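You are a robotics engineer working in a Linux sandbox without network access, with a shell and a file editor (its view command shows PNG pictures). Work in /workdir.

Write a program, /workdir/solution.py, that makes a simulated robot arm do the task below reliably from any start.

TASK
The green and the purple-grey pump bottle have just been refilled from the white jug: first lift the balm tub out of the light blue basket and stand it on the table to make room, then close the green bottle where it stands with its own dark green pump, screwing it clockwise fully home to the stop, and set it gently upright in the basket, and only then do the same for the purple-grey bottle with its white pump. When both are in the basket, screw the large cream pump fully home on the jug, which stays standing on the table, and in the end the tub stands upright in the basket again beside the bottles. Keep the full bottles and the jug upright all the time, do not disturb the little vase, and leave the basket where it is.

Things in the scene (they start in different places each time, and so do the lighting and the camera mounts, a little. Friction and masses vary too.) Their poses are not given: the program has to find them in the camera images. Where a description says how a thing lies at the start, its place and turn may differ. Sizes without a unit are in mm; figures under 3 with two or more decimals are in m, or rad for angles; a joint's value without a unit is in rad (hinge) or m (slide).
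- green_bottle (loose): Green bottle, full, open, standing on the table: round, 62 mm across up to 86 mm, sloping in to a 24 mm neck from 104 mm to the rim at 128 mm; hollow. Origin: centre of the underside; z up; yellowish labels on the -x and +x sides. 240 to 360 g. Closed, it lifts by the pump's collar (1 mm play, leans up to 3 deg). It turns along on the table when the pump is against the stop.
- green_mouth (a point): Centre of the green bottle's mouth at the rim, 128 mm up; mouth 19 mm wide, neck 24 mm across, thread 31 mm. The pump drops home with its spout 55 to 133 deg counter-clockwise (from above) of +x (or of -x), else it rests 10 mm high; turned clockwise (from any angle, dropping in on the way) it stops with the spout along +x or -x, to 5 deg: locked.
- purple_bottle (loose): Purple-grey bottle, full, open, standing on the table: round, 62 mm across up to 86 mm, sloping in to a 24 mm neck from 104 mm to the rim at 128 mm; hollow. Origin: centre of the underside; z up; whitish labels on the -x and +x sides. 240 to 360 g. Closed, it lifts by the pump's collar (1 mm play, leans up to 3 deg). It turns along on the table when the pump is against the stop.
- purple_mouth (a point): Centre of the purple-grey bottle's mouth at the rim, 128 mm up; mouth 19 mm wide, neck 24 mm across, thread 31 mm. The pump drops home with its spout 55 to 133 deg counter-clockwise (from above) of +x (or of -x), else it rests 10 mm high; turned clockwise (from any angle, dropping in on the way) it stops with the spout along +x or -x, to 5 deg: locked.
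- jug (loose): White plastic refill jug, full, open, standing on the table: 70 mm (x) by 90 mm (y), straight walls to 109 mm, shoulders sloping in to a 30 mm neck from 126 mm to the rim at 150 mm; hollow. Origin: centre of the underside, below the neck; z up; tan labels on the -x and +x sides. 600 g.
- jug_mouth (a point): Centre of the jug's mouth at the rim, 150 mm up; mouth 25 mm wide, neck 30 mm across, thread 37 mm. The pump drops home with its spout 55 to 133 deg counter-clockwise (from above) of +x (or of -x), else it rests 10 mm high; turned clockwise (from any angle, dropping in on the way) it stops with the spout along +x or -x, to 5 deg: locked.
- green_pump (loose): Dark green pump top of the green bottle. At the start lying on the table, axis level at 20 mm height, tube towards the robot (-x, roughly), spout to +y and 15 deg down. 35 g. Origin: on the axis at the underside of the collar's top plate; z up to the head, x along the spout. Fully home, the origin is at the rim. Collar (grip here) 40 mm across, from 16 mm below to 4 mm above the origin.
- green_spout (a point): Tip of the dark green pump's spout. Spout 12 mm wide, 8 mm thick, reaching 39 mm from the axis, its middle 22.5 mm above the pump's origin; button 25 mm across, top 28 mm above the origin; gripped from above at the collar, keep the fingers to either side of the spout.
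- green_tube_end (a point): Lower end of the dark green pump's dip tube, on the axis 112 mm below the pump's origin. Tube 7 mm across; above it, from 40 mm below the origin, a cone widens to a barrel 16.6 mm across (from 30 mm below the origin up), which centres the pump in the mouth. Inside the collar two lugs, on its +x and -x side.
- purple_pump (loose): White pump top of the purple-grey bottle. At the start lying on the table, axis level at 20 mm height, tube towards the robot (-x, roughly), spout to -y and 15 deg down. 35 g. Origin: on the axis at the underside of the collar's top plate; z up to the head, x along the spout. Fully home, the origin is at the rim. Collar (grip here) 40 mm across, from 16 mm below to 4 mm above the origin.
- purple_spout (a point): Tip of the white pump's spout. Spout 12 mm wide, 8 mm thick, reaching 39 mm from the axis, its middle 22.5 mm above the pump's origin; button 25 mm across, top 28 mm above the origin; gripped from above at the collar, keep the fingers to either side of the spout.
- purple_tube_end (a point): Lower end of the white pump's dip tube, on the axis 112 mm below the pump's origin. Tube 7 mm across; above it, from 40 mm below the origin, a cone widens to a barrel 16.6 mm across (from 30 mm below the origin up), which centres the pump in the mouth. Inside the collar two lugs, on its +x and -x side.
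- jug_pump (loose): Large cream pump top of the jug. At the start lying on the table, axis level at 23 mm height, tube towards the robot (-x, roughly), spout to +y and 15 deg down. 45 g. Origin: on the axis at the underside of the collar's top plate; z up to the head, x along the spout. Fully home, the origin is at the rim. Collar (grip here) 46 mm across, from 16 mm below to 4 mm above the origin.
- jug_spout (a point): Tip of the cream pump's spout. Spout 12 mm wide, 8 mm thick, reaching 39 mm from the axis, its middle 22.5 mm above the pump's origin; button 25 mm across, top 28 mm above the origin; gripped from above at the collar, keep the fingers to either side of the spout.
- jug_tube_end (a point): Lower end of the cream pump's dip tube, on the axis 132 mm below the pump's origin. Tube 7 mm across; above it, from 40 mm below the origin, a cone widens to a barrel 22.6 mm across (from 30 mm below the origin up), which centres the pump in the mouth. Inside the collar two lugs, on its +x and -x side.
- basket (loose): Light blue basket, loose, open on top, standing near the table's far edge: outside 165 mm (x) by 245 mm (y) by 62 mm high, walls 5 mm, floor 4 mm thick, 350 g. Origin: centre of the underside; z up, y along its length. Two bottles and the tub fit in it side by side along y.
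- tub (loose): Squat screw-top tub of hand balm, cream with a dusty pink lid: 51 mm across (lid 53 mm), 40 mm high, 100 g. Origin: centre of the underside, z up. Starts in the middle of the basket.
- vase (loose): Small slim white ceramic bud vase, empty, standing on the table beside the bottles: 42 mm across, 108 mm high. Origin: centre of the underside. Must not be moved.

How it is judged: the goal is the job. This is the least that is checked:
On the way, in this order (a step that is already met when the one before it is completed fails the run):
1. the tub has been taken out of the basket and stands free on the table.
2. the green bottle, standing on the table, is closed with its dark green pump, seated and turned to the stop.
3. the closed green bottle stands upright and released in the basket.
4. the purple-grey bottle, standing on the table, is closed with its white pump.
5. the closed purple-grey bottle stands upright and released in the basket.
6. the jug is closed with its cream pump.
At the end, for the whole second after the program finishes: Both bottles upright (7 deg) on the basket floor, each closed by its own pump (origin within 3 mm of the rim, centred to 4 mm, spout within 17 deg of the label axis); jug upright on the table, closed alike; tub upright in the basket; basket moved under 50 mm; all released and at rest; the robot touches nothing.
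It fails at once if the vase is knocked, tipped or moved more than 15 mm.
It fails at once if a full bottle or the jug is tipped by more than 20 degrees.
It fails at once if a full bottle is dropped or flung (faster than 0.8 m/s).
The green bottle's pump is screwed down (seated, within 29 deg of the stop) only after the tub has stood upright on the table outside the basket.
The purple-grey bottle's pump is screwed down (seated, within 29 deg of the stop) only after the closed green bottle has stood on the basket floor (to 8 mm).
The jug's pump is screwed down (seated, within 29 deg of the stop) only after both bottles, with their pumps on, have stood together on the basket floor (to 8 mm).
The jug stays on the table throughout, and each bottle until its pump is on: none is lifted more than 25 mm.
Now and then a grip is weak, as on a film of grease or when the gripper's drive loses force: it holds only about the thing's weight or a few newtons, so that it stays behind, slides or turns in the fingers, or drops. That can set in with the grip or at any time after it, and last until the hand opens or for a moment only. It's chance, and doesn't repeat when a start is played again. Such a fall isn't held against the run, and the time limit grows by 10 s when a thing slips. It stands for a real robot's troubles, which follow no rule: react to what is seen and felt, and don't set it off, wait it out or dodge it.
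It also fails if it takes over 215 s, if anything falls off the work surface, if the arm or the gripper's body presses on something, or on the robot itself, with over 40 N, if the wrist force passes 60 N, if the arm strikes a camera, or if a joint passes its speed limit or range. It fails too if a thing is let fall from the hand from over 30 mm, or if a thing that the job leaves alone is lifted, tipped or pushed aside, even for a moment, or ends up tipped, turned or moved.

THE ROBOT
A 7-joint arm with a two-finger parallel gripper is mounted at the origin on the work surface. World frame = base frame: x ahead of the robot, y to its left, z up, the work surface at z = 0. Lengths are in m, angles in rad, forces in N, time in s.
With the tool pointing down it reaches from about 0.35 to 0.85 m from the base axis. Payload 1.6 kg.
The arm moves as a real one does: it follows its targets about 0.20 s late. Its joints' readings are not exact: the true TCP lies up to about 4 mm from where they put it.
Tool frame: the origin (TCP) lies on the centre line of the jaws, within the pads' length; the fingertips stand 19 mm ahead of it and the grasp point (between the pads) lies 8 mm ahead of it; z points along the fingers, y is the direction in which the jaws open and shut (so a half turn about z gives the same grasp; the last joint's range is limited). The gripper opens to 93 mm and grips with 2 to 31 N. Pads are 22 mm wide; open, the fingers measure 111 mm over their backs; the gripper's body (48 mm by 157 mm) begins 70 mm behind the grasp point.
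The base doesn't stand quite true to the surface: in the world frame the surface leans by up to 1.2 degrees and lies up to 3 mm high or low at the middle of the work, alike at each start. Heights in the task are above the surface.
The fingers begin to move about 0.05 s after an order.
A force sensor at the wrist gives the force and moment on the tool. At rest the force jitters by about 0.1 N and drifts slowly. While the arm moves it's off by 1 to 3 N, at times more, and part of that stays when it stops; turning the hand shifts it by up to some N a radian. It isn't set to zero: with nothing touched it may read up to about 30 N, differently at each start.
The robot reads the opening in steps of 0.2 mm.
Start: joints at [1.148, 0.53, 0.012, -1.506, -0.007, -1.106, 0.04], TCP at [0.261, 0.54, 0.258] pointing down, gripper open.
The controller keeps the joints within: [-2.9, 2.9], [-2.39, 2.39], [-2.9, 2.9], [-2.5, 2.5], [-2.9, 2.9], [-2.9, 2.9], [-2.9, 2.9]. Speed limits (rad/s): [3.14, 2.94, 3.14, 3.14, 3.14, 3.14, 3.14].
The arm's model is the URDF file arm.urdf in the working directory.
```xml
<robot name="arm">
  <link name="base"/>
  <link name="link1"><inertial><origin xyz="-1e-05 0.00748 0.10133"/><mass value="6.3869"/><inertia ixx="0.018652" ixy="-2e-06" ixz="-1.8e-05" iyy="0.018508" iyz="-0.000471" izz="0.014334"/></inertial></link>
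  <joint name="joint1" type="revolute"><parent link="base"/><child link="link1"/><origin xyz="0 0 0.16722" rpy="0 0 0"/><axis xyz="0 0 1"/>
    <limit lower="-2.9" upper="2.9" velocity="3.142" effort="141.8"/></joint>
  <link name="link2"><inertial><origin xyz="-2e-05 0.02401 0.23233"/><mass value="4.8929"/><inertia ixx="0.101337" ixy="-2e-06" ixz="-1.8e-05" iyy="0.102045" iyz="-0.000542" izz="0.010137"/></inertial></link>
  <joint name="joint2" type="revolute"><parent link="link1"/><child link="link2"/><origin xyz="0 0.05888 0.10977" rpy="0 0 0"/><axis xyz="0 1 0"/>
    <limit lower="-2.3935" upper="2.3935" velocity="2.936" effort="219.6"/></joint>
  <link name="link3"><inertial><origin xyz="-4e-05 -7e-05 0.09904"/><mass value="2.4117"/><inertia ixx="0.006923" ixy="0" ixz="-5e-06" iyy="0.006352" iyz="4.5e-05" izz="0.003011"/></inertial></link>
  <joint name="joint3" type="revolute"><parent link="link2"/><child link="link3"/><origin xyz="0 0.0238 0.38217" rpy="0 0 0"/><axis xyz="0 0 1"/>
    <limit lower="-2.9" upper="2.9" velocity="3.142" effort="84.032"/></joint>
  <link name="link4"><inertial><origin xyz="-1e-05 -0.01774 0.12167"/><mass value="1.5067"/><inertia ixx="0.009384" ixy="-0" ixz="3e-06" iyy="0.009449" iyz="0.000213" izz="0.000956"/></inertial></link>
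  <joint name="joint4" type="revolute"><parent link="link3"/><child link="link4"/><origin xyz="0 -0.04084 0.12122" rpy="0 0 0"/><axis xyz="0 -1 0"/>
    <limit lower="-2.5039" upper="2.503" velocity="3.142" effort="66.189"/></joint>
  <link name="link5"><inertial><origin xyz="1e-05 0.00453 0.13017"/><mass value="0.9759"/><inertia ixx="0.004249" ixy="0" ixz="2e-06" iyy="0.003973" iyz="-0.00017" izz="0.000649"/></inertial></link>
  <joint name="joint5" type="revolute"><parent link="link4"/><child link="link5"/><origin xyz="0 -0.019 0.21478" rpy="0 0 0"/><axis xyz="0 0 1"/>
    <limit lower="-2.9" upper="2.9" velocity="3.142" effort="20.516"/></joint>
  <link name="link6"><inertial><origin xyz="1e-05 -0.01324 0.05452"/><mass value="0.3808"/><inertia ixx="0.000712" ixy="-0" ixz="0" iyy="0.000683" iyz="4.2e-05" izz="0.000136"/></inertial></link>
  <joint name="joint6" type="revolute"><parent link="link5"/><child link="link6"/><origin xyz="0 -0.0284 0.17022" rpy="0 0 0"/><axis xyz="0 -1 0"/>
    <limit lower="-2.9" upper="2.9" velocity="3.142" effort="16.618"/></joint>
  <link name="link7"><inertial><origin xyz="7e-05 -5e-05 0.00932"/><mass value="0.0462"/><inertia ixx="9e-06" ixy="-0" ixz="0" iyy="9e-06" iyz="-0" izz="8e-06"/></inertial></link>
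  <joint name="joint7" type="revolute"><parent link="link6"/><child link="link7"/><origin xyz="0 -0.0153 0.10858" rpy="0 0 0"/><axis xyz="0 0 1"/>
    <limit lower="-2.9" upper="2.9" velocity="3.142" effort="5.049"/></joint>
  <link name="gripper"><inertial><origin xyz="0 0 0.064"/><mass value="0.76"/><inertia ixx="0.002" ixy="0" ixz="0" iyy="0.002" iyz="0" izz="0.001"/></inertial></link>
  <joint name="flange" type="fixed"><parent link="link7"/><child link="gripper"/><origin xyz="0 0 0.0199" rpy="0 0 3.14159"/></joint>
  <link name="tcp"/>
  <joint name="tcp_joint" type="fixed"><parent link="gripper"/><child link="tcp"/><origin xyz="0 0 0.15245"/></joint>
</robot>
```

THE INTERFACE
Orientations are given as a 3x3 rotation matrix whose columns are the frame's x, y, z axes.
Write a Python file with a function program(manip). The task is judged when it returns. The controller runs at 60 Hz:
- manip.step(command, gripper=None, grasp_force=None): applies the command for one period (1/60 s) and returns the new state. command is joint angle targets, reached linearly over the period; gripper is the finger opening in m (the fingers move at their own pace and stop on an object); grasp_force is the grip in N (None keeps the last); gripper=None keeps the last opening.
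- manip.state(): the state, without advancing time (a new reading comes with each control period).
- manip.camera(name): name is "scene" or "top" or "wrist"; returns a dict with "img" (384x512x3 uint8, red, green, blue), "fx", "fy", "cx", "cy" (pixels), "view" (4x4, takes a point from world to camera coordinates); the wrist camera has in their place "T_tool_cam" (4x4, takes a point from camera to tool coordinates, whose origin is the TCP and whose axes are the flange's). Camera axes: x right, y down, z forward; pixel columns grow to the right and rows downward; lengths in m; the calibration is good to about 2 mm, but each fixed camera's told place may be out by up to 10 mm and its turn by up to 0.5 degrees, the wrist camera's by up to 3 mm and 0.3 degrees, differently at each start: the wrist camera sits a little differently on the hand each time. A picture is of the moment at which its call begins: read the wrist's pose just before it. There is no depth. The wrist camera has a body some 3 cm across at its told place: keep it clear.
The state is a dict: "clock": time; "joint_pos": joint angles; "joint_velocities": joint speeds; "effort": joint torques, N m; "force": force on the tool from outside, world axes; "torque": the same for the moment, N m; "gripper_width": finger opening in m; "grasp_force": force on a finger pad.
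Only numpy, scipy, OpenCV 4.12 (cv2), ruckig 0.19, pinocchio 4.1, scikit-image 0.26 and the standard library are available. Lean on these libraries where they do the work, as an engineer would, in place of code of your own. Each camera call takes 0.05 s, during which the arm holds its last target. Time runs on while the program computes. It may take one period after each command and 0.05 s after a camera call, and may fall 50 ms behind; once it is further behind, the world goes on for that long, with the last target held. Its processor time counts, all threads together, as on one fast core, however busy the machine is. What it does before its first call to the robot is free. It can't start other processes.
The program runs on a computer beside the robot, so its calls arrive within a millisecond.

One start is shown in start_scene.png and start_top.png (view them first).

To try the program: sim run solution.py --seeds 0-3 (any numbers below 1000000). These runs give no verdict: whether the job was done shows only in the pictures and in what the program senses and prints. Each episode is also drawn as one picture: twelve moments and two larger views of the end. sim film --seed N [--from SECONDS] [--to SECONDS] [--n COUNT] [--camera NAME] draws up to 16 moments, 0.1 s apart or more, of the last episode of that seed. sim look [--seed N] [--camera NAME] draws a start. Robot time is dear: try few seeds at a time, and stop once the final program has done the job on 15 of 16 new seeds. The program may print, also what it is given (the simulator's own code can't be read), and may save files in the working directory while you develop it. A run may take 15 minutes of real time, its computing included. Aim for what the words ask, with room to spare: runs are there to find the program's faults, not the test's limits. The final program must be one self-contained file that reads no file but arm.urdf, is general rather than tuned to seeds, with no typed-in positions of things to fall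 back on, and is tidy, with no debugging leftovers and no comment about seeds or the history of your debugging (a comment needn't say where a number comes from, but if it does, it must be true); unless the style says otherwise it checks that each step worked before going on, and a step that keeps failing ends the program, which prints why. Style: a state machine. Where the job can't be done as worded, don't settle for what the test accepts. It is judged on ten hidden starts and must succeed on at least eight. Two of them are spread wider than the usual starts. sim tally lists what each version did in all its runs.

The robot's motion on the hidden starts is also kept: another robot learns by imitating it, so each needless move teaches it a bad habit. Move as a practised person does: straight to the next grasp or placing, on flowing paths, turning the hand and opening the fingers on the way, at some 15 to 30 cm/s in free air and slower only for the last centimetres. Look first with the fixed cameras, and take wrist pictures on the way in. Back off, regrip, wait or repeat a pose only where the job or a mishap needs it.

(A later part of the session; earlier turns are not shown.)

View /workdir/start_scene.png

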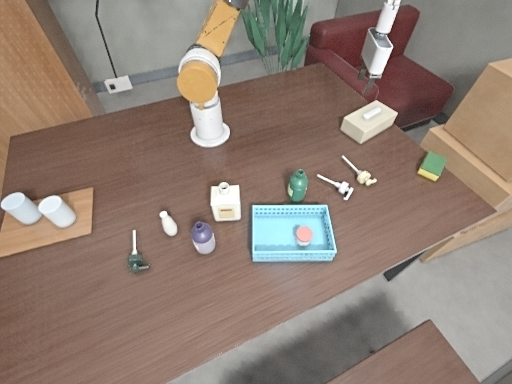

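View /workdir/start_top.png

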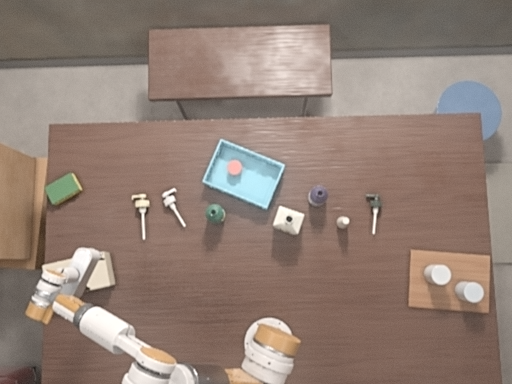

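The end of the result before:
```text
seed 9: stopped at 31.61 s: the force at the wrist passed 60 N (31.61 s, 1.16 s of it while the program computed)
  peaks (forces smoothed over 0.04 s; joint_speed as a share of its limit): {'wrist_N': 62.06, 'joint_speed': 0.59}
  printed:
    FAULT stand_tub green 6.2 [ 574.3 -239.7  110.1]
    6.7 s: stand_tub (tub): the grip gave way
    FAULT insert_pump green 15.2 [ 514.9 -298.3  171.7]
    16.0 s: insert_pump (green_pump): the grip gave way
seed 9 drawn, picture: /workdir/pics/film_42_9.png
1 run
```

```bash
cd /workdir && cat dev/rep.py | head -60; python3 - <<'P'
import sys; sys.path.insert(0,'dev')
from rep import *
R=load(9)
for n in R['notes']: print(n[:3])
for f in R['fits']:
    if R['pics'][f[0]][1]['clock']>16 and f[2]=='green_pump' and f[3]: print(round(R['pics'][f[0]][1]['clock'],1),f)
P
```

View /workdir/pics/film_42_9.png

```text
import sys,pickle,numpy as np,cv2; sys.path.insert(0,'/workdir/dev')
import sol as S, viz
np.set_printoptions(precision=2,suppress=True,linewidth=190)
def load(seed):
    f=open(f'/workdir/dev/d/run{seed}.pkl','rb'); R=dict(steps=[],pics=[],fits=[],notes=[])
    while True:
        try: x=pickle.load(f)
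        except Exception: return R
        if isinstance(x,dict): return x
        if x[0]=='pics' and isinstance(x[1][2],str): x[1][2]=pickle.load(open(x[1][2],'rb'))
        if x[0]=='after': R['pics'][-1][4]=x[1]
        else: R[x[0]].append(x[1])
def shapes():
    import os,hashlib
    src=open('/workdir/dev/sol.py').read(); k=hashlib.md5(src[src.index('class Piece'):src.index('HAND = ')].encode()).hexdigest(); f=f'/workdir/dev/d/sh_{k}.pkl'
    if not os.path.exists(f): pickle.dump(MK(),open(f,'wb'))
    return pickle.load(open(f,'rb'))
MK=S.make_shapes; SH=shapes(); S.make_shapes=lambda:dict(SH)
def plot(t,series,H=170,W=1800,marks=()):
    rows=[]
    for name,Yv in series:
        Yv=np.array(Yv,float).reshape(len(t),-1); im=np.full((H,W,3),255,np.uint8); lo,hi=Yv.min(),Yv.max()+1e-9; x=(t-t[0])/(t[-1]-t[0])*(W-1)
        for s in np.arange(np.ceil(t[0]),t[-1],1 if t[-1]-t[0]<30 else 5):
            u=int((s-t[0])/(t[-1]-t[0])*W); cv2.line(im,(u,0),(u,H),(225,225,225)); cv2.putText(im,f'{s:.0f}',(u,H-3),0,.35,(90,90,90))
        for s,n,*_ in marks:
            u=int((s-t[0])/(t[-1]-t[0])*W); cv2.line(im,(u,0),(u,H),(150,200,200)); cv2.putText(im,n[:7],(u,24),0,.35,(0,90,90))
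        if lo<0<hi: v=int(H-4-(0-lo)/(hi-lo)*(H-8)); cv2.line(im,(0,v),(W,v),(200,200,200))
        for y,c in zip(Yv.T,[(0,0,220),(0,150,0),(220,0,0),(0,0,0),(200,0,200),(0,180,200),(200,200,0)]): cv2.polylines(im,[np.c_[x,H-4-(y-lo)/(hi-lo)*(H-8)].astype(np.int32)],False,c)
        cv2.putText(im,f'{name} [{lo:.3f},{hi:.3f}]',(3,11),0,.45,(0,0,0)); im[-1]=0; rows.append(im)
    return np.vstack(rows)
def signals(R,a=0,b=999):
    st=[s for q,g,s in R['steps'] if a<=s['clock']<=b]; K=S.Kinematics(); t=np.array([s['clock'] for s in st]); P=np.array([K.tool(s['joint_pos'])[:3,3] for s in st]); g=lambda k:np.array([s[k] for s in st])
    return plot(t,[('z',P[:,2]),('speed',np.r_[0,np.linalg.norm(np.diff(P,axis=0),axis=1)/np.diff(t)]),('F',g('force')-g('force')[:5].mean(0)),('Mz',g('torque')[:,2]),('q5-7',g('joint_pos')[:,4:]),('w,f',np.c_[g('gripper_width')*1000,g('grasp_force')])],marks=R['notes'])
def sheet(R,a=0,b=999,k=1,nc=4,crop=None):
    w=S.World(); ims=[]
    for i,(n,st,c,s0,s1) in enumerate(R['pics']):
        if i>2 and a<=st['clock']<=b:
            w.restore(s1 or s0); w.set_opening(st['gripper_width']); im=viz.draw(S,w,S.Picture(n,c,st['joint_pos']),c['img'],k)
            if crop: im=im[k*crop[1]:k*crop[3],k*crop[0]:k*crop[2]].copy()
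            cv2.putText(im,f"{i} {st['clock']:.1f}",(3,14),0,.5,(0,255,0)); 
            cv2.putText(im,' '.join(f"{nm[:1]+nm[-1:]}:{r:.2f}" for j,_,nm,r in R['fits'] if j==i and r is not None)[-70:],(3,30),0,.42,(255,255,255)); ims.append(im)
    viz.grid(ims,nc)
if __name__=='__main__':
    R=load(sys.argv[2]); a=[eval(x) for x in sys.argv[3:]]
    if sys.argv[1]=='sig': cv2.imwrite('/workdir/dev/m2.png',signals(R,*a)); print([(round(t,1),l) for t,n,v,l in R['notes'] if n=='insert_pump' or n=='grip_tub'])
    else: sheet(R,*a)
(0.0, 'survey', ['green'])
(0.4333, 'grip_tub', ['green'])
(4.75, 'stand_tub', ['green'])
(6.65, 'recover', ['green'])
(7.45, 'find', ['green'])
(7.45, 'grip_tub', ['green'])
(9.1833, 'stand_tub', ['green'])
(11.2667, 'pick_pump', ['green'])
(13.9, 'insert_pump', ['green'])
(15.9667, 'recover', ['green'])
(16.65, 'find', ['green'])
(18.7, 'pick_pump', ['green'])
(22.5583, 'insert_pump', ['green'])
(29.7917, 'grip_collar', ['green'])
18.8 (22, 'top', 'green_pump', np.float32(0.6131378))
18.8 (22, 'scene', 'green_pump', np.float32(0.6008176))
20.5 (23, 'wrist', 'green_pump', np.float32(0.7052995))
21.0 (24, 'wrist', 'green_pump', np.float32(0.730577))
21.3 (25, 'wrist', 'green_pump', np.float32(0.68860036))
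21.5 (26, 'wrist', 'green_pump', np.float32(0.66107374))
23.2 (27, 'wrist', 'green_pump', np.float32(0.5649769))
23.5 (28, 'wrist', 'green_pump', np.float32(0.5347623))
24.7 (29, 'wrist', 'green_pump', np.float32(0.48205385))
25.8 (30, 'wrist', 'green_pump', np.float32(0.5619125))
26.4 (31, 'wrist', 'green_pump', np.float32(0.5533668))
26.8 (32, 'wrist', 'green_pump', np.float32(0.58122903))
30.8 (33, 'wrist', 'green_pump', np.float32(0.60414404))
31.3 (34, 'wrist', 'green_pump', np.float32(0.49228525))
```

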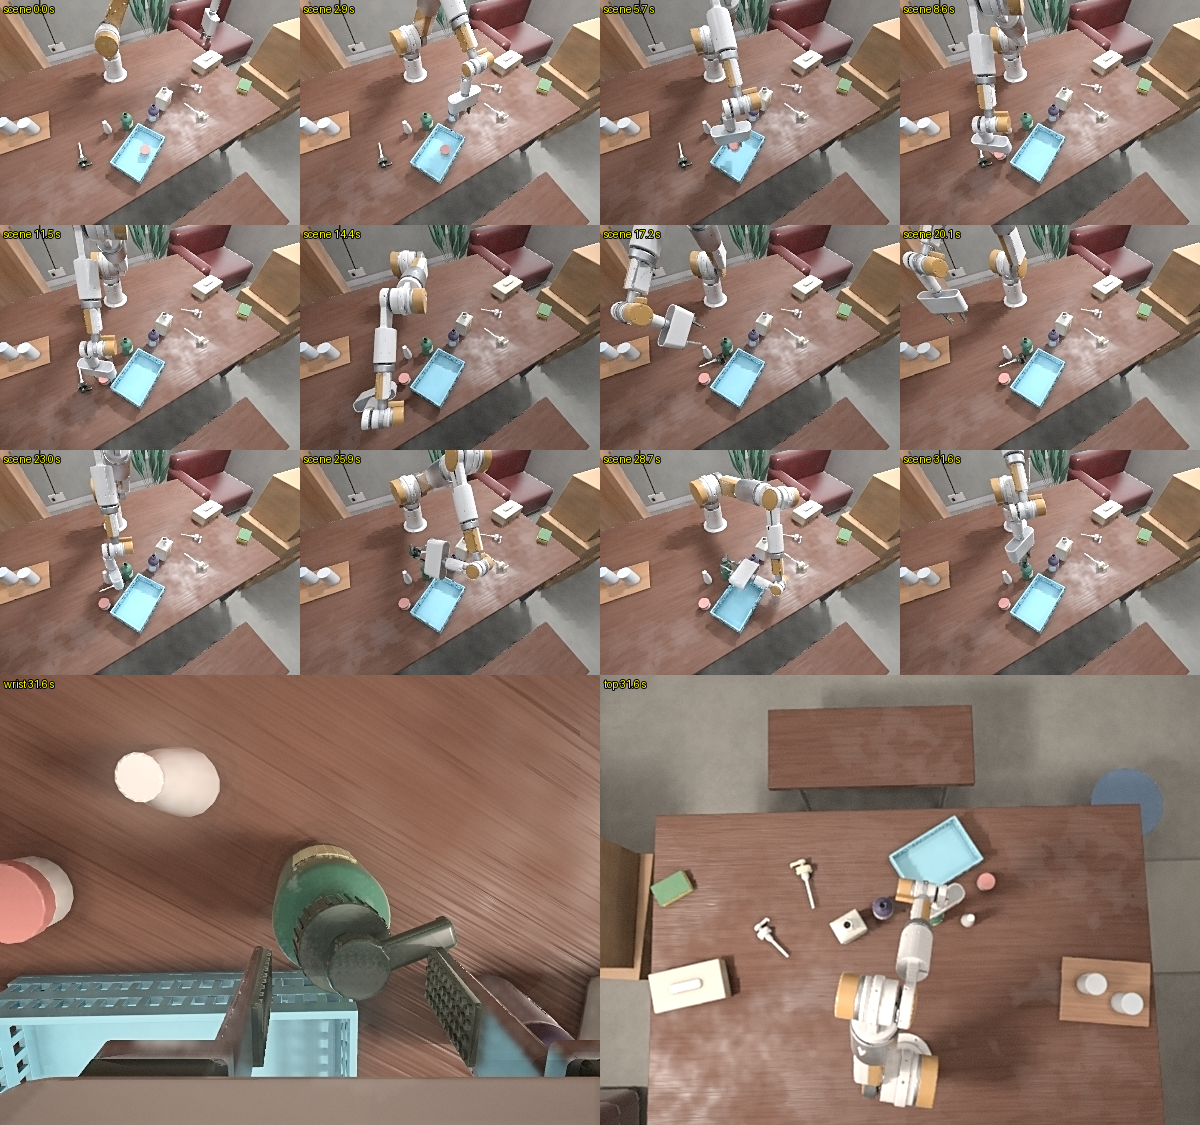

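```bash
cd /workdir && python3 dev/rep.py pic 9 20 32 1 4
```

View /workdir/dev/m.png

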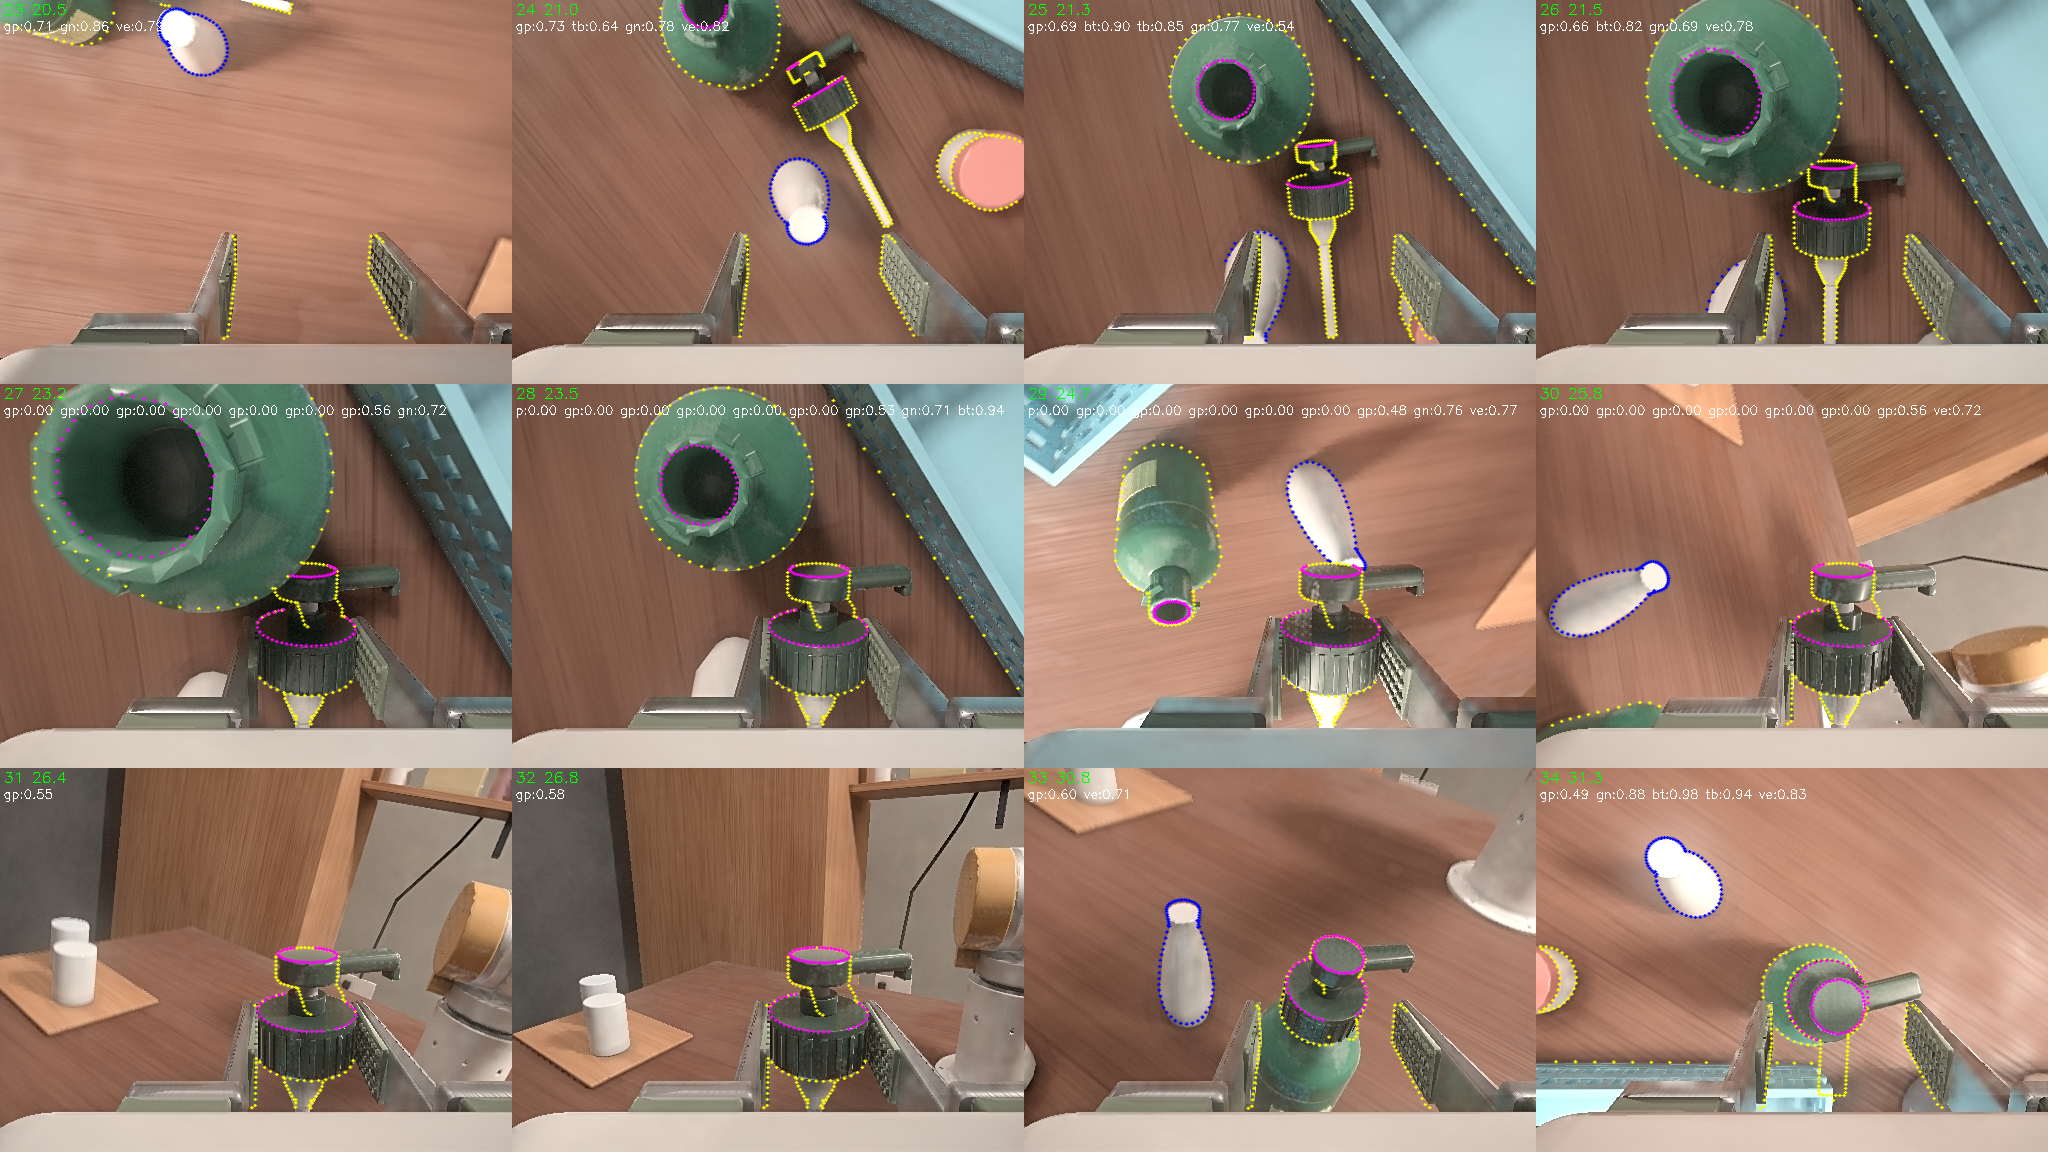

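```bash
cd /workdir && cat > dev/sp.py <<'P'
import sys,time; sys.path.insert(0,'dev')
from rep import *
from sol import *
def scores(self,pic,name,yaws):
    camera, T = self.where(pic.name, self.tool(pic.q)), self.T[name]
    xs = np.linspace(14, 36, 10)
    points = np.vstack([box(xs, (-5.3, 5.3), (25,)), box((38,), (-3, 0, 3), (25,))])
    ahead = points + np.vstack([np.tile(X, (20, 1)), np.tile(Y, (3, 1))]) * MM
    poses = [T @ pose(R=rot(Z, yaw)) for yaw in yaws]
    pixels, further = (pic.project(camera, np.vstack([apply(S, p) for S in poses])) for p in (points, ahead))
    normals = (further - pixels)[:, ::-1] * (1, -1)
    normals /= np.linalg.norm(normals, axis=1, keepdims=True)
    count = len(pixels)
    offset, strength, _ = self.find_edges(pic, pixels, normals, np.full(count, 'white'), np.ones(count, bool), 2)
    return (np.minimum(strength, 0.25) * (np.abs(offset) < 1.6)).reshape(len(poses), -1).mean(1)
w=S.World(); yaws=np.arange(-180,180,3)
for seed in range(4,12):
    R=load(seed)
    for i,(n,st,c,s0,s1) in enumerate(R['pics']):
        note=[x for x in R['notes'] if x[0]<=st['clock']+.01][-1]
        if n!='wrist' or note[1] not in('grip_collar','pick_pump'): continue
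        name=note[2][0]+'_pump'; q=[f[3] for f in R['fits'] if f[0]==i and f[2]==name]
        if note[1]=='pick_pump':
            w.restore(s1 or s0); w.set_opening(st['gripper_width']); pic=S.Picture(n,c,st['joint_pos']); T=w.T[name]
            if not q or q[0] is None: continue
            m=pose(T[:3,3],lying(heading(T[:3,2]),np.sign(T[:3,0]@np.cross(Z,T[:3,2]))*105*DEG))
            print(seed,'   lying',name,'%.2f'%q[0],'mirror %.2f'%w.best_of(pic,name,[m],2*MM,2*DEG,0.1)); continue
        w.restore(s1 or s0); w.set_opening(st['gripper_width']); t=time.time(); sc=scores(w,S.Picture(n,c,st['joint_pos']),name,yaws*DEG); t=time.time()-t
        near=abs(yaws)<=15; far=abs(yaws)>30
        print(seed,name,'q',np.round(q[-1] or 0,2),'near %.2f@%d far %.2f@%d'%(sc[near].max(),yaws[near][sc[near].argmax()],sc[far].max(),yaws[far][sc[far].argmax()]),'%.0fms'%(t*1e3))
P
OMP_NUM_THREADS=1 python3 dev/sp.py > /tmp/o; grep -v lying /tmp/o; grep lying /tmp/o | awk '{printf "%s:%s/%s ",$1,$4,$6}'
```

```text
4 green_pump q 0.76 near 0.16@0 far 0.17@66 13ms
4 green_pump q 0.72 near 0.20@-3 far 0.21@72 14ms
4 green_pump q 0.78 near 0.17@-3 far 0.21@75 14ms
4 purple_pump q 0.75 near 0.15@-3 far 0.15@-33 14ms
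4 purple_pump q 0.74 near 0.25@0 far 0.16@-33 14ms
4 purple_pump q 0.66 near 0.16@0 far 0.15@-33 14ms
4 jug_pump q 0 near 0.21@0 far 0.17@-108 14ms
4 jug_pump q 0.73 near 0.25@0 far 0.15@66 14ms
4 jug_pump q 0.73 near 0.14@0 far 0.16@66 14ms
5 green_pump q 0.79 near 0.25@3 far 0.15@63 12ms
5 green_pump q 0.7 near 0.23@3 far 0.09@39 12ms
5 green_pump q 0.69 near 0.17@0 far 0.12@-60 12ms
5 green_pump q 0.56 near 0.25@0 far 0.16@87 12ms
5 green_pump q 0.72 near 0.25@0 far 0.14@84 12ms
5 green_pump q 0.7 near 0.11@0 far 0.14@69 13ms
5 purple_pump q 0.77 near 0.15@0 far 0.13@129 12ms
5 purple_pump q 0.87 near 0.25@0 far 0.10@144 12ms
5 purple_pump q 0.85 near 0.18@0 far 0.10@-36 13ms
5 jug_pump q 0.72 near 0.20@0 far 0.07@45 12ms
5 jug_pump q 0.66 near 0.18@0 far 0.06@81 12ms
5 jug_pump q 0.68 near 0.12@-3 far 0.08@87 12ms
6 green_pump q 0.8 near 0.22@3 far 0.15@-180 12ms
6 green_pump q 0.72 near 0.24@0 far 0.08@150 12ms
6 green_pump q 0.6 near 0.20@0 far 0.09@81 12ms
6 purple_pump q 0.8 near 0.21@0 far 0.13@-33 12ms
6 purple_pump q 0.77 near 0.22@0 far 0.10@150 12ms
6 purple_pump q 0.78 near 0.22@3 far 0.10@-33 12ms
6 jug_pump q 0.66 near 0.20@-3 far 0.09@-153 12ms
6 jug_pump q 0.64 near 0.20@-3 far 0.08@93 13ms
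6 jug_pump q 0.63 near 0.18@-3 far 0.10@105 12ms
7 green_pump q 0.73 near 0.24@0 far 0.13@-96 13ms
7 green_pump q 0.69 near 0.22@0 far 0.07@-129 13ms
7 green_pump q 0.67 near 0.16@0 far 0.10@-39 13ms
7 green_pump q 0.73 near 0.25@0 far 0.14@54 13ms
7 green_pump q 0.69 near 0.24@0 far 0.15@60 13ms
7 green_pump q 0.77 near 0.12@-3 far 0.13@60 12ms
7 purple_pump q 0.69 near 0.22@0 far 0.15@93 13ms
7 purple_pump q 0.51 near 0.20@0 far 0.19@-99 13ms
7 purple_pump q 0.57 near 0.20@0 far 0.16@-102 13ms
7 purple_pump q 0.83 near 0.24@0 far 0.12@75 12ms
7 purple_pump q 0.83 near 0.20@0 far 0.17@-75 12ms
7 purple_pump q 0.76 near 0.25@0 far 0.16@-75 13ms
7 purple_pump q 0.78 near 0.13@0 far 0.14@-72 13ms
7 purple_pump q 0.61 near 0.22@0 far 0.18@-54 13ms
7 purple_pump q 0.79 near 0.22@0 far 0.16@-57 12ms
7 purple_pump q 0.73 near 0.13@-3 far 0.18@-57 13ms
7 jug_pump q 0.75 near 0.25@0 far 0.20@-78 13ms
7 jug_pump q 0.59 near 0.19@0 far 0.12@-69 13ms
7 jug_pump q 0.65 near 0.21@0 far 0.11@-84 13ms
8 green_pump q 0.71 near 0.22@3 far 0.13@33 13ms
8 green_pump q 0.69 near 0.21@3 far 0.13@42 13ms
8 green_pump q 0.65 near 0.18@6 far 0.12@36 12ms
8 purple_pump q 0.71 near 0.24@0 far 0.13@42 12ms
8 purple_pump q 0.72 near 0.24@0 far 0.20@-126 12ms
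8 purple_pump q 0.72 near 0.16@0 far 0.22@-129 12ms
8 jug_pump q 0.78 near 0.25@0 far 0.10@33 12ms
8 jug_pump q 0.68 near 0.21@0 far 0.12@-45 13ms
8 jug_pump q 0.63 near 0.22@0 far 0.10@-99 13ms
9 green_pump q 0.6 near 0.06@15 far 0.23@108 13ms
9 green_pump q 0.49 near 0.04@-15 far 0.23@105 13ms
10 green_pump q 0.73 near 0.25@0 far 0.15@33 13ms
10 green_pump q 0.67 near 0.23@3 far 0.11@-132 12ms
10 green_pump q 0.66 near 0.25@3 far 0.09@-108 12ms
10 purple_pump q 0.65 near 0.22@0 far 0.13@-51 13ms
10 purple_pump q 0.7 near 0.21@0 far 0.13@144 12ms
10 purple_pump q 0.68 near 0.21@0 far 0.18@135 12ms
10 jug_pump q 0.75 near 0.23@0 far 0.08@-60 12ms
10 jug_pump q 0.73 near 0.18@-3 far 0.11@111 12ms
10 jug_pump q 0.71 near 0.20@0 far 0.12@117 12ms
10 jug_pump q 0.56 near 0.15@15 far 0.17@132 12ms
10 jug_pump q 0.61 near 0.14@15 far 0.20@141 13ms
10 jug_pump q 0.65 near 0.14@15 far 0.20@138 12ms
10 jug_pump q 0.71 near 0.25@0 far 0.20@-168 12ms
10 jug_pump q 0.65 near 0.23@0 far 0.21@-171 12ms
10 jug_pump q 0.66 near 0.22@0 far 0.22@-165 12ms
11 green_pump q 0.74 near 0.25@0 far 0.11@171 13ms
11 green_pump q 0.65 near 0.23@3 far 0.13@144 12ms
11 green_pump q 0.7 near 0.22@3 far 0.16@132 13ms
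11 purple_pump q 0.78 near 0.22@0 far 0.22@132 13ms
11 purple_pump q 0.7 near 0.21@3 far 0.14@144 13ms
11 purple_pump q 0.61 near 0.22@3 far 0.18@141 13ms
11 jug_pump q 0.76 near 0.18@0 far 0.09@36 12ms
11 jug_pump q 0.71 near 0.23@0 far 0.20@81 13ms
11 jug_pump q 0.68 near 0.25@0 far 0.21@72 13ms
4:0.51/0.50 4:0.66/0.59 4:0.65/0.69 4:0.61/0.64 4:0.71/0.65 4:0.76/0.73 4:0.66/0.60 4:0.59/0.66 4:0.00/0.65 4:0.65/0.62 4:0.61/0.60 4:0.00/0.58 4:0.65/0.57 4:0.55/0.63 4:0.00/0.64 4:0.64/0.60 4:0.59/0.63 4:0.73/0.63 4:0.73/0.71 4:0.68/0.66 4:0.62/0.66 5:0.67/0.55 5:0.74/0.65 5:0.71/0.66 5:0.82/0.84 5:0.96/0.90 5:0.64/0.68 5:0.56/0.64 5:0.52/0.48 5:0.69/0.69 5:0.65/0.69 5:0.63/0.63 6:0.55/0.59 6:0.60/0.64 6:0.69/0.63 6:0.66/0.60 6:0.82/0.77 6:0.78/0.73 6:0.68/0.58 6:0.67/0.67 6:0.61/0.60 6:0.67/0.61 6:0.64/0.68 6:0.77/0.71 6:0.72/0.69 6:0.65/0.67 6:0.56/0.69 7:0.82/0.80 7:0.84/0.74 7:0.81/0.70 7:0.87/0.70 7:0.89/0.76 7:0.85/0.77 7:0.77/0.68 7:0.86/0.67 7:0.88/0.73 7:0.77/0.69 7:0.74/0.65 8:0.55/0.41 8:0.70/0.59 8:0.68/0.59 8:0.60/0.58 8:0.75/0.69 8:0.70/0.64 8:0.69/0.65 8:0.77/0.32 8:0.71/0.59 8:0.71/0.60 9:0.68/0.65 9:0.60/0.58 9:0.70/0.69 9:0.68/0.61 9:0.71/0.69 9:0.73/0.65 9:0.69/0.67 9:0.66/0.69 10:0.88/0.86 10:0.88/0.87 10:0.74/0.63 10:0.72/0.60 10:0.99/0.99 10:0.86/0.86 10:0.74/0.67 10:0.73/0.64 10:0.77/0.71 10:0.72/0.74 10:0.71/0.64 10:0.70/0.63 11:0.82/0.86 11:0.00/0.52 11:0.00/0.49 11:0.57/0.59 11:0.56/0.54 11:0.60/0.66 11:0.49/0.49 11:0.57/0.56 11:0.65/0.56 11:0.53/0.49 11:0.56/0.47 11:0.65/0.62
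```

```bash
cd /workdir && sed -n 378,495p dev/p1.py; cat > dev/sp2.py <<'P'
import sys,time; sys.path.insert(0,'dev')
from rep import *
from sol import *
def sc(self,pic,name,T):
    tool=self.tool(pic.q); camera=self.where(pic.name,tool)
    edge=self.outline(pic,camera,name,{**{n:self.where(n,tool) for n in self.things()},name:T})
    if edge is None: return -1
    on=(edge[0][:,0]>15*MM)&(edge[0][:,2]>14*MM)
    if on.sum()<8: return -1
    points,normals,colours,creases=(e[on] for e in edge)
    o,s,c=self.find_edges(pic,pic.project(camera,apply(T,points)),normals,colours,creases,3)
    return np.mean(c*np.minimum(s/.15,1))
w=S.World()
for seed in range(4,12):
    R=load(seed); out=[]
    for i,(n,st,c,s0,s1) in enumerate(R['pics']):
        note=[x for x in R['notes'] if x[0]<=st['clock']+.01][-1]
        if n!='wrist' or note[1] not in('pick_pump',): continue
        name=note[2][0]+'_pump'; q=[f[3] for f in R['fits'] if f[0]==i and f[2]==name]
        w.restore(s1 or s0); w.set_opening(st['gripper_width']); pic=S.Picture(n,c,st['joint_pos']); T=w.T[name]
        if not q or not q[0]: continue
        m=[pose(T[:3,3],lying(heading(T[:3,2]),k*np.sign(T[:3,0]@np.cross(Z,T[:3,2]))*105*DEG)) for k in (1,-1)]
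        out.append('%s %.2f/%.2f'%(name[0],sc(w,pic,name,m[1]),sc(w,pic,name,m[0])))
    print(seed,' '.join(out))
P
OMP_NUM_THREADS=1 python3 dev/sp2.py
```

```text
            error.append(-axis @ self.up())
        else:
            H[1, i + 4], H[2, i + 3], H[1, t], H[2, t + 1] = 1, -1, 1, 1
            error.extend((self.up() - axis)[:2])
        self.update(H, np.array(error), give * np.array([0.5 * MM, 0.3 * DEG, 0.3 * DEG][:len(H)]))

    def tool(self, q):
        return self.kin.tool(q + self.joint_offset)

    def where(self, name, tool):
        return tool @ self.T[name] if name in self.on_tool else self.T[name]

    def set_opening(self, width):
        self.T['left'], self.T['right'] = pose(-Y * width / 2), pose(Y * width / 2)

    def things(self):
        return [n for n in self.shapes if n in self.T]

    def sensitivity(self, name, camera, q):
        """How the state moves a thing against a camera, as a twist about the thing's origin."""
        tool = self.tool(q)
        origin = self.where(name, tool)[:3, 3]
        G = np.zeros((6, len(self.P)))
        for n, sign in ((name, 1), (camera, -1)):
            A = sign * lever(origin - self.where(n, tool)[:3, 3])
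            if n in self.on_tool:
                A = A @ np.kron(np.eye(2), tool[:3, :3])
                G[:, self.joints] += sign * lever(origin - tool[:3, 3]) @ self.kin.jacobian(q)
            G[:, self.slot[n]] = A
        return G

    # ---- seeing

    def cast(self, eye, rays, poses):
        """Depth, owner and colour of the first piece on each ray."""
        depth = np.full(len(rays), np.inf)
        owner, colour = np.full(len(rays), None), np.full(len(rays), None)
        units = rays / np.linalg.norm(rays, axis=1, keepdims=True)
        for name, T in poses.items():
            shape = self.shapes[name]
            start = (eye - T[:3, 3]) @ T[:3, :3]
            to_centre = T[:3, :3] @ (shape.centre - start)
            near = np.flatnonzero(to_centre @ to_centre - (units @ to_centre) ** 2 < shape.radius ** 2)
            if not len(near):
                continue
            local = rays[near] @ T[:3, :3]
            for piece in shape.pieces:
                if piece.crease:
                    continue
                slope = local @ piece.planes[:, :3].T + 1e-12
                t = -(piece.planes[:, :3] @ start + piece.planes[:, 3]) / slope
                enter = np.where(slope < 0, t, 0).max(1)
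                hit = (enter < np.where(slope > 0, t, np.inf).min(1)) & (enter < depth[near])
                depth[near[hit]], owner[near[hit]], colour[near[hit]] = enter[hit], name, piece.colour
        return depth, owner, colour

    def outline(self, pic, camera, name, poses):
        """Visible edge points of a thing: own coordinates, outward image normals, colours."""
        T = poses[name]
        points, normals, colours, creases = [], [], [], []
        for piece in self.shapes[name].pieces:
            corners = apply(T, piece.points)
            if piece.colour is None or pic.depth(camera, corners).min() < 0.04:
                continue
            pixels = pic.project(camera, corners)
            ring = cv2.convexHull(pixels.astype(np.float32), returnPoints=False)[:, 0]
            after = np.roll(ring, -1)
            sides = pixels[after] - pixels[ring]
            lengths = np.linalg.norm(sides, axis=1) + 1e-9
            ends = np.cumsum(lengths)
            along = np.arange(0.5, ends[-1], max(2.0, ends[-1] / 45))
            k = np.searchsorted(ends, along)
            share = 1 - (ends[k] - along) / lengths[k]
            points.append(piece.points[ring[k]] + share[:, None] * (piece.points[after[k]] - piece.points[ring[k]]))
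            normals.append(sides[k, ::-1] * (1, -1) / lengths[k, None])
            colours += [piece.colour] * len(k)
            creases += [piece.crease] * len(k)
        if not points:
            return None
        points, normals, colours, creases = np.vstack(points), np.vstack(normals), np.array(colours), np.array(creases)
        placed = apply(T, points)
        pixels, depth = pic.project(camera, placed), pic.depth(camera, placed)
        keep = pic.contains(pixels)
        if keep.sum() < 12:
            return None
        gap = 2.5 if pic.name == 'wrist' else 1.0
        both = np.vstack([pixels + gap * normals, pixels - gap * normals])
        hit, owner, seen = (a.reshape(2, -1) for a in self.cast(camera[:3, 3], pic.rays(camera, both), poses))
        keep &= (hit[0] > depth - np.where(creases, 4 * MM, 0)) & ((owner[1] == name) | (hit[1] > depth))
        keep &= np.where(creases, hit[1] > depth - 4 * MM, (seen[0] != colours) | (owner[0] != name))
        if keep.sum() < 12:
            return None
        return points[keep], normals[keep], colours[keep], creases[keep]

    def coarse_fit(self, pic, camera, T, edge, S):
        """The twist, within spread S, that best lays the outline round the thing's colours."""
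        stride = len(edge[0]) // 70 + 1
        points, normals, colours = (a[~edge[3]][::stride] for a in edge[:3])
        if len(points) < 8:
            return np.zeros(6)
        placed = apply(T, points)
        pixels = pic.project(camera, placed)
        values, vectors = np.linalg.eigh(S)
        root = vectors * np.sqrt(np.maximum(values, 0))
        J = pic.motion(camera, placed, T[:3, 3]) @ root
        spread = np.linalg.norm(J, axis=(1, 2)).mean()
        if spread < 1.5:
            return np.zeros(6)
        low = np.maximum(pixels.min(0) - 3 * spread - 6, 0).astype(int)
        high = np.minimum(pixels.max(0) + 3 * spread + 6, pic.size).astype(int)
        names, layer = np.unique(colours, return_inverse=True)
        patch = pic.colour[low[1]:high[1], low[0]:high[0]]
        maps = np.stack([pic.likeness(patch, n) for n in names])
        mean, cov = np.zeros(6), np.eye(6) * 1.5
        for blur in np.geomspace(max(spread / 4, 0.8), 0.7, 4):
            soft = np.stack([cv2.GaussianBlur(m, (0, 0), blur) for m in maps])
            draws = mean + self.random.standard_normal((250, 6)) @ np.linalg.cholesky(cov).T
            moved = (draws @ J.reshape(-1, 6).T).reshape(len(draws), -1, 2) + (pixels - low + 0.5)
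4 g 0.86/-1.00 g 0.86/0.17 g 0.82/0.54 g 0.81/0.52 p 0.81/0.26 p 0.86/0.27 p 0.80/0.07 p 0.73/0.23 p 0.76/0.07 p 0.77/0.06 p 0.84/0.03 p 0.68/0.21 p 0.73/0.29 p 0.77/0.27 j 0.70/0.11 j 0.75/0.12 j 0.81/0.09 j 0.77/0.16
5 g 0.78/0.07 g 0.76/0.06 g 0.79/0.06 p 0.95/0.65 p -1.00/-1.00 p 0.88/0.27 p 0.82/0.19 j 0.69/0.28 j 0.71/0.17 j 0.68/0.24 j 0.68/0.15
6 g 0.90/0.25 g 0.87/0.27 g 0.83/0.09 g 0.91/0.11 p 0.75/0.21 p 0.86/0.34 p 0.86/0.53 p 0.82/0.67 p 0.86/0.56 p 0.79/0.61 p 0.81/0.69 j 0.73/0.22 j 0.81/0.16 j 0.74/0.34 j 0.76/0.22
7 g -1.00/-1.00 g 0.87/0.44 g 0.85/0.24 p 0.88/0.13 p 0.86/0.24 p 0.89/0.26 p 0.84/0.18 j 0.90/0.23 j 0.90/0.23 j 0.87/0.27 j 0.88/0.24
8 g 0.62/0.01 g 0.66/0.01 g 0.77/0.07 p -1.00/0.24 p 0.76/0.18 p 0.72/0.07 p 0.78/0.07 j 0.79/0.05 j 0.77/0.06 j 0.83/0.01
9 g 0.74/-1.00 g 0.75/0.24 g 0.71/0.27 g 0.76/0.08 g 0.28/-1.00 g 0.84/0.09 g 0.81/0.32 g 0.85/-1.00
10 g -1.00/-1.00 g -1.00/-1.00 g 0.78/0.03 g 0.86/0.07 p -1.00/-1.00 p -1.00/-1.00 p 0.81/0.03 p 0.83/0.10 j 0.79/0.71 j 0.81/0.48 j 0.75/0.03 j 0.78/0.11
11 g -1.00/-1.00 g 0.69/0.50 p 0.81/0.06 p 0.62/0.12 p 0.54/0.05 p 0.61/0.15 j -1.00/0.09 j 0.77/0.08 j 0.70/0.33 j 0.59/0.36
```

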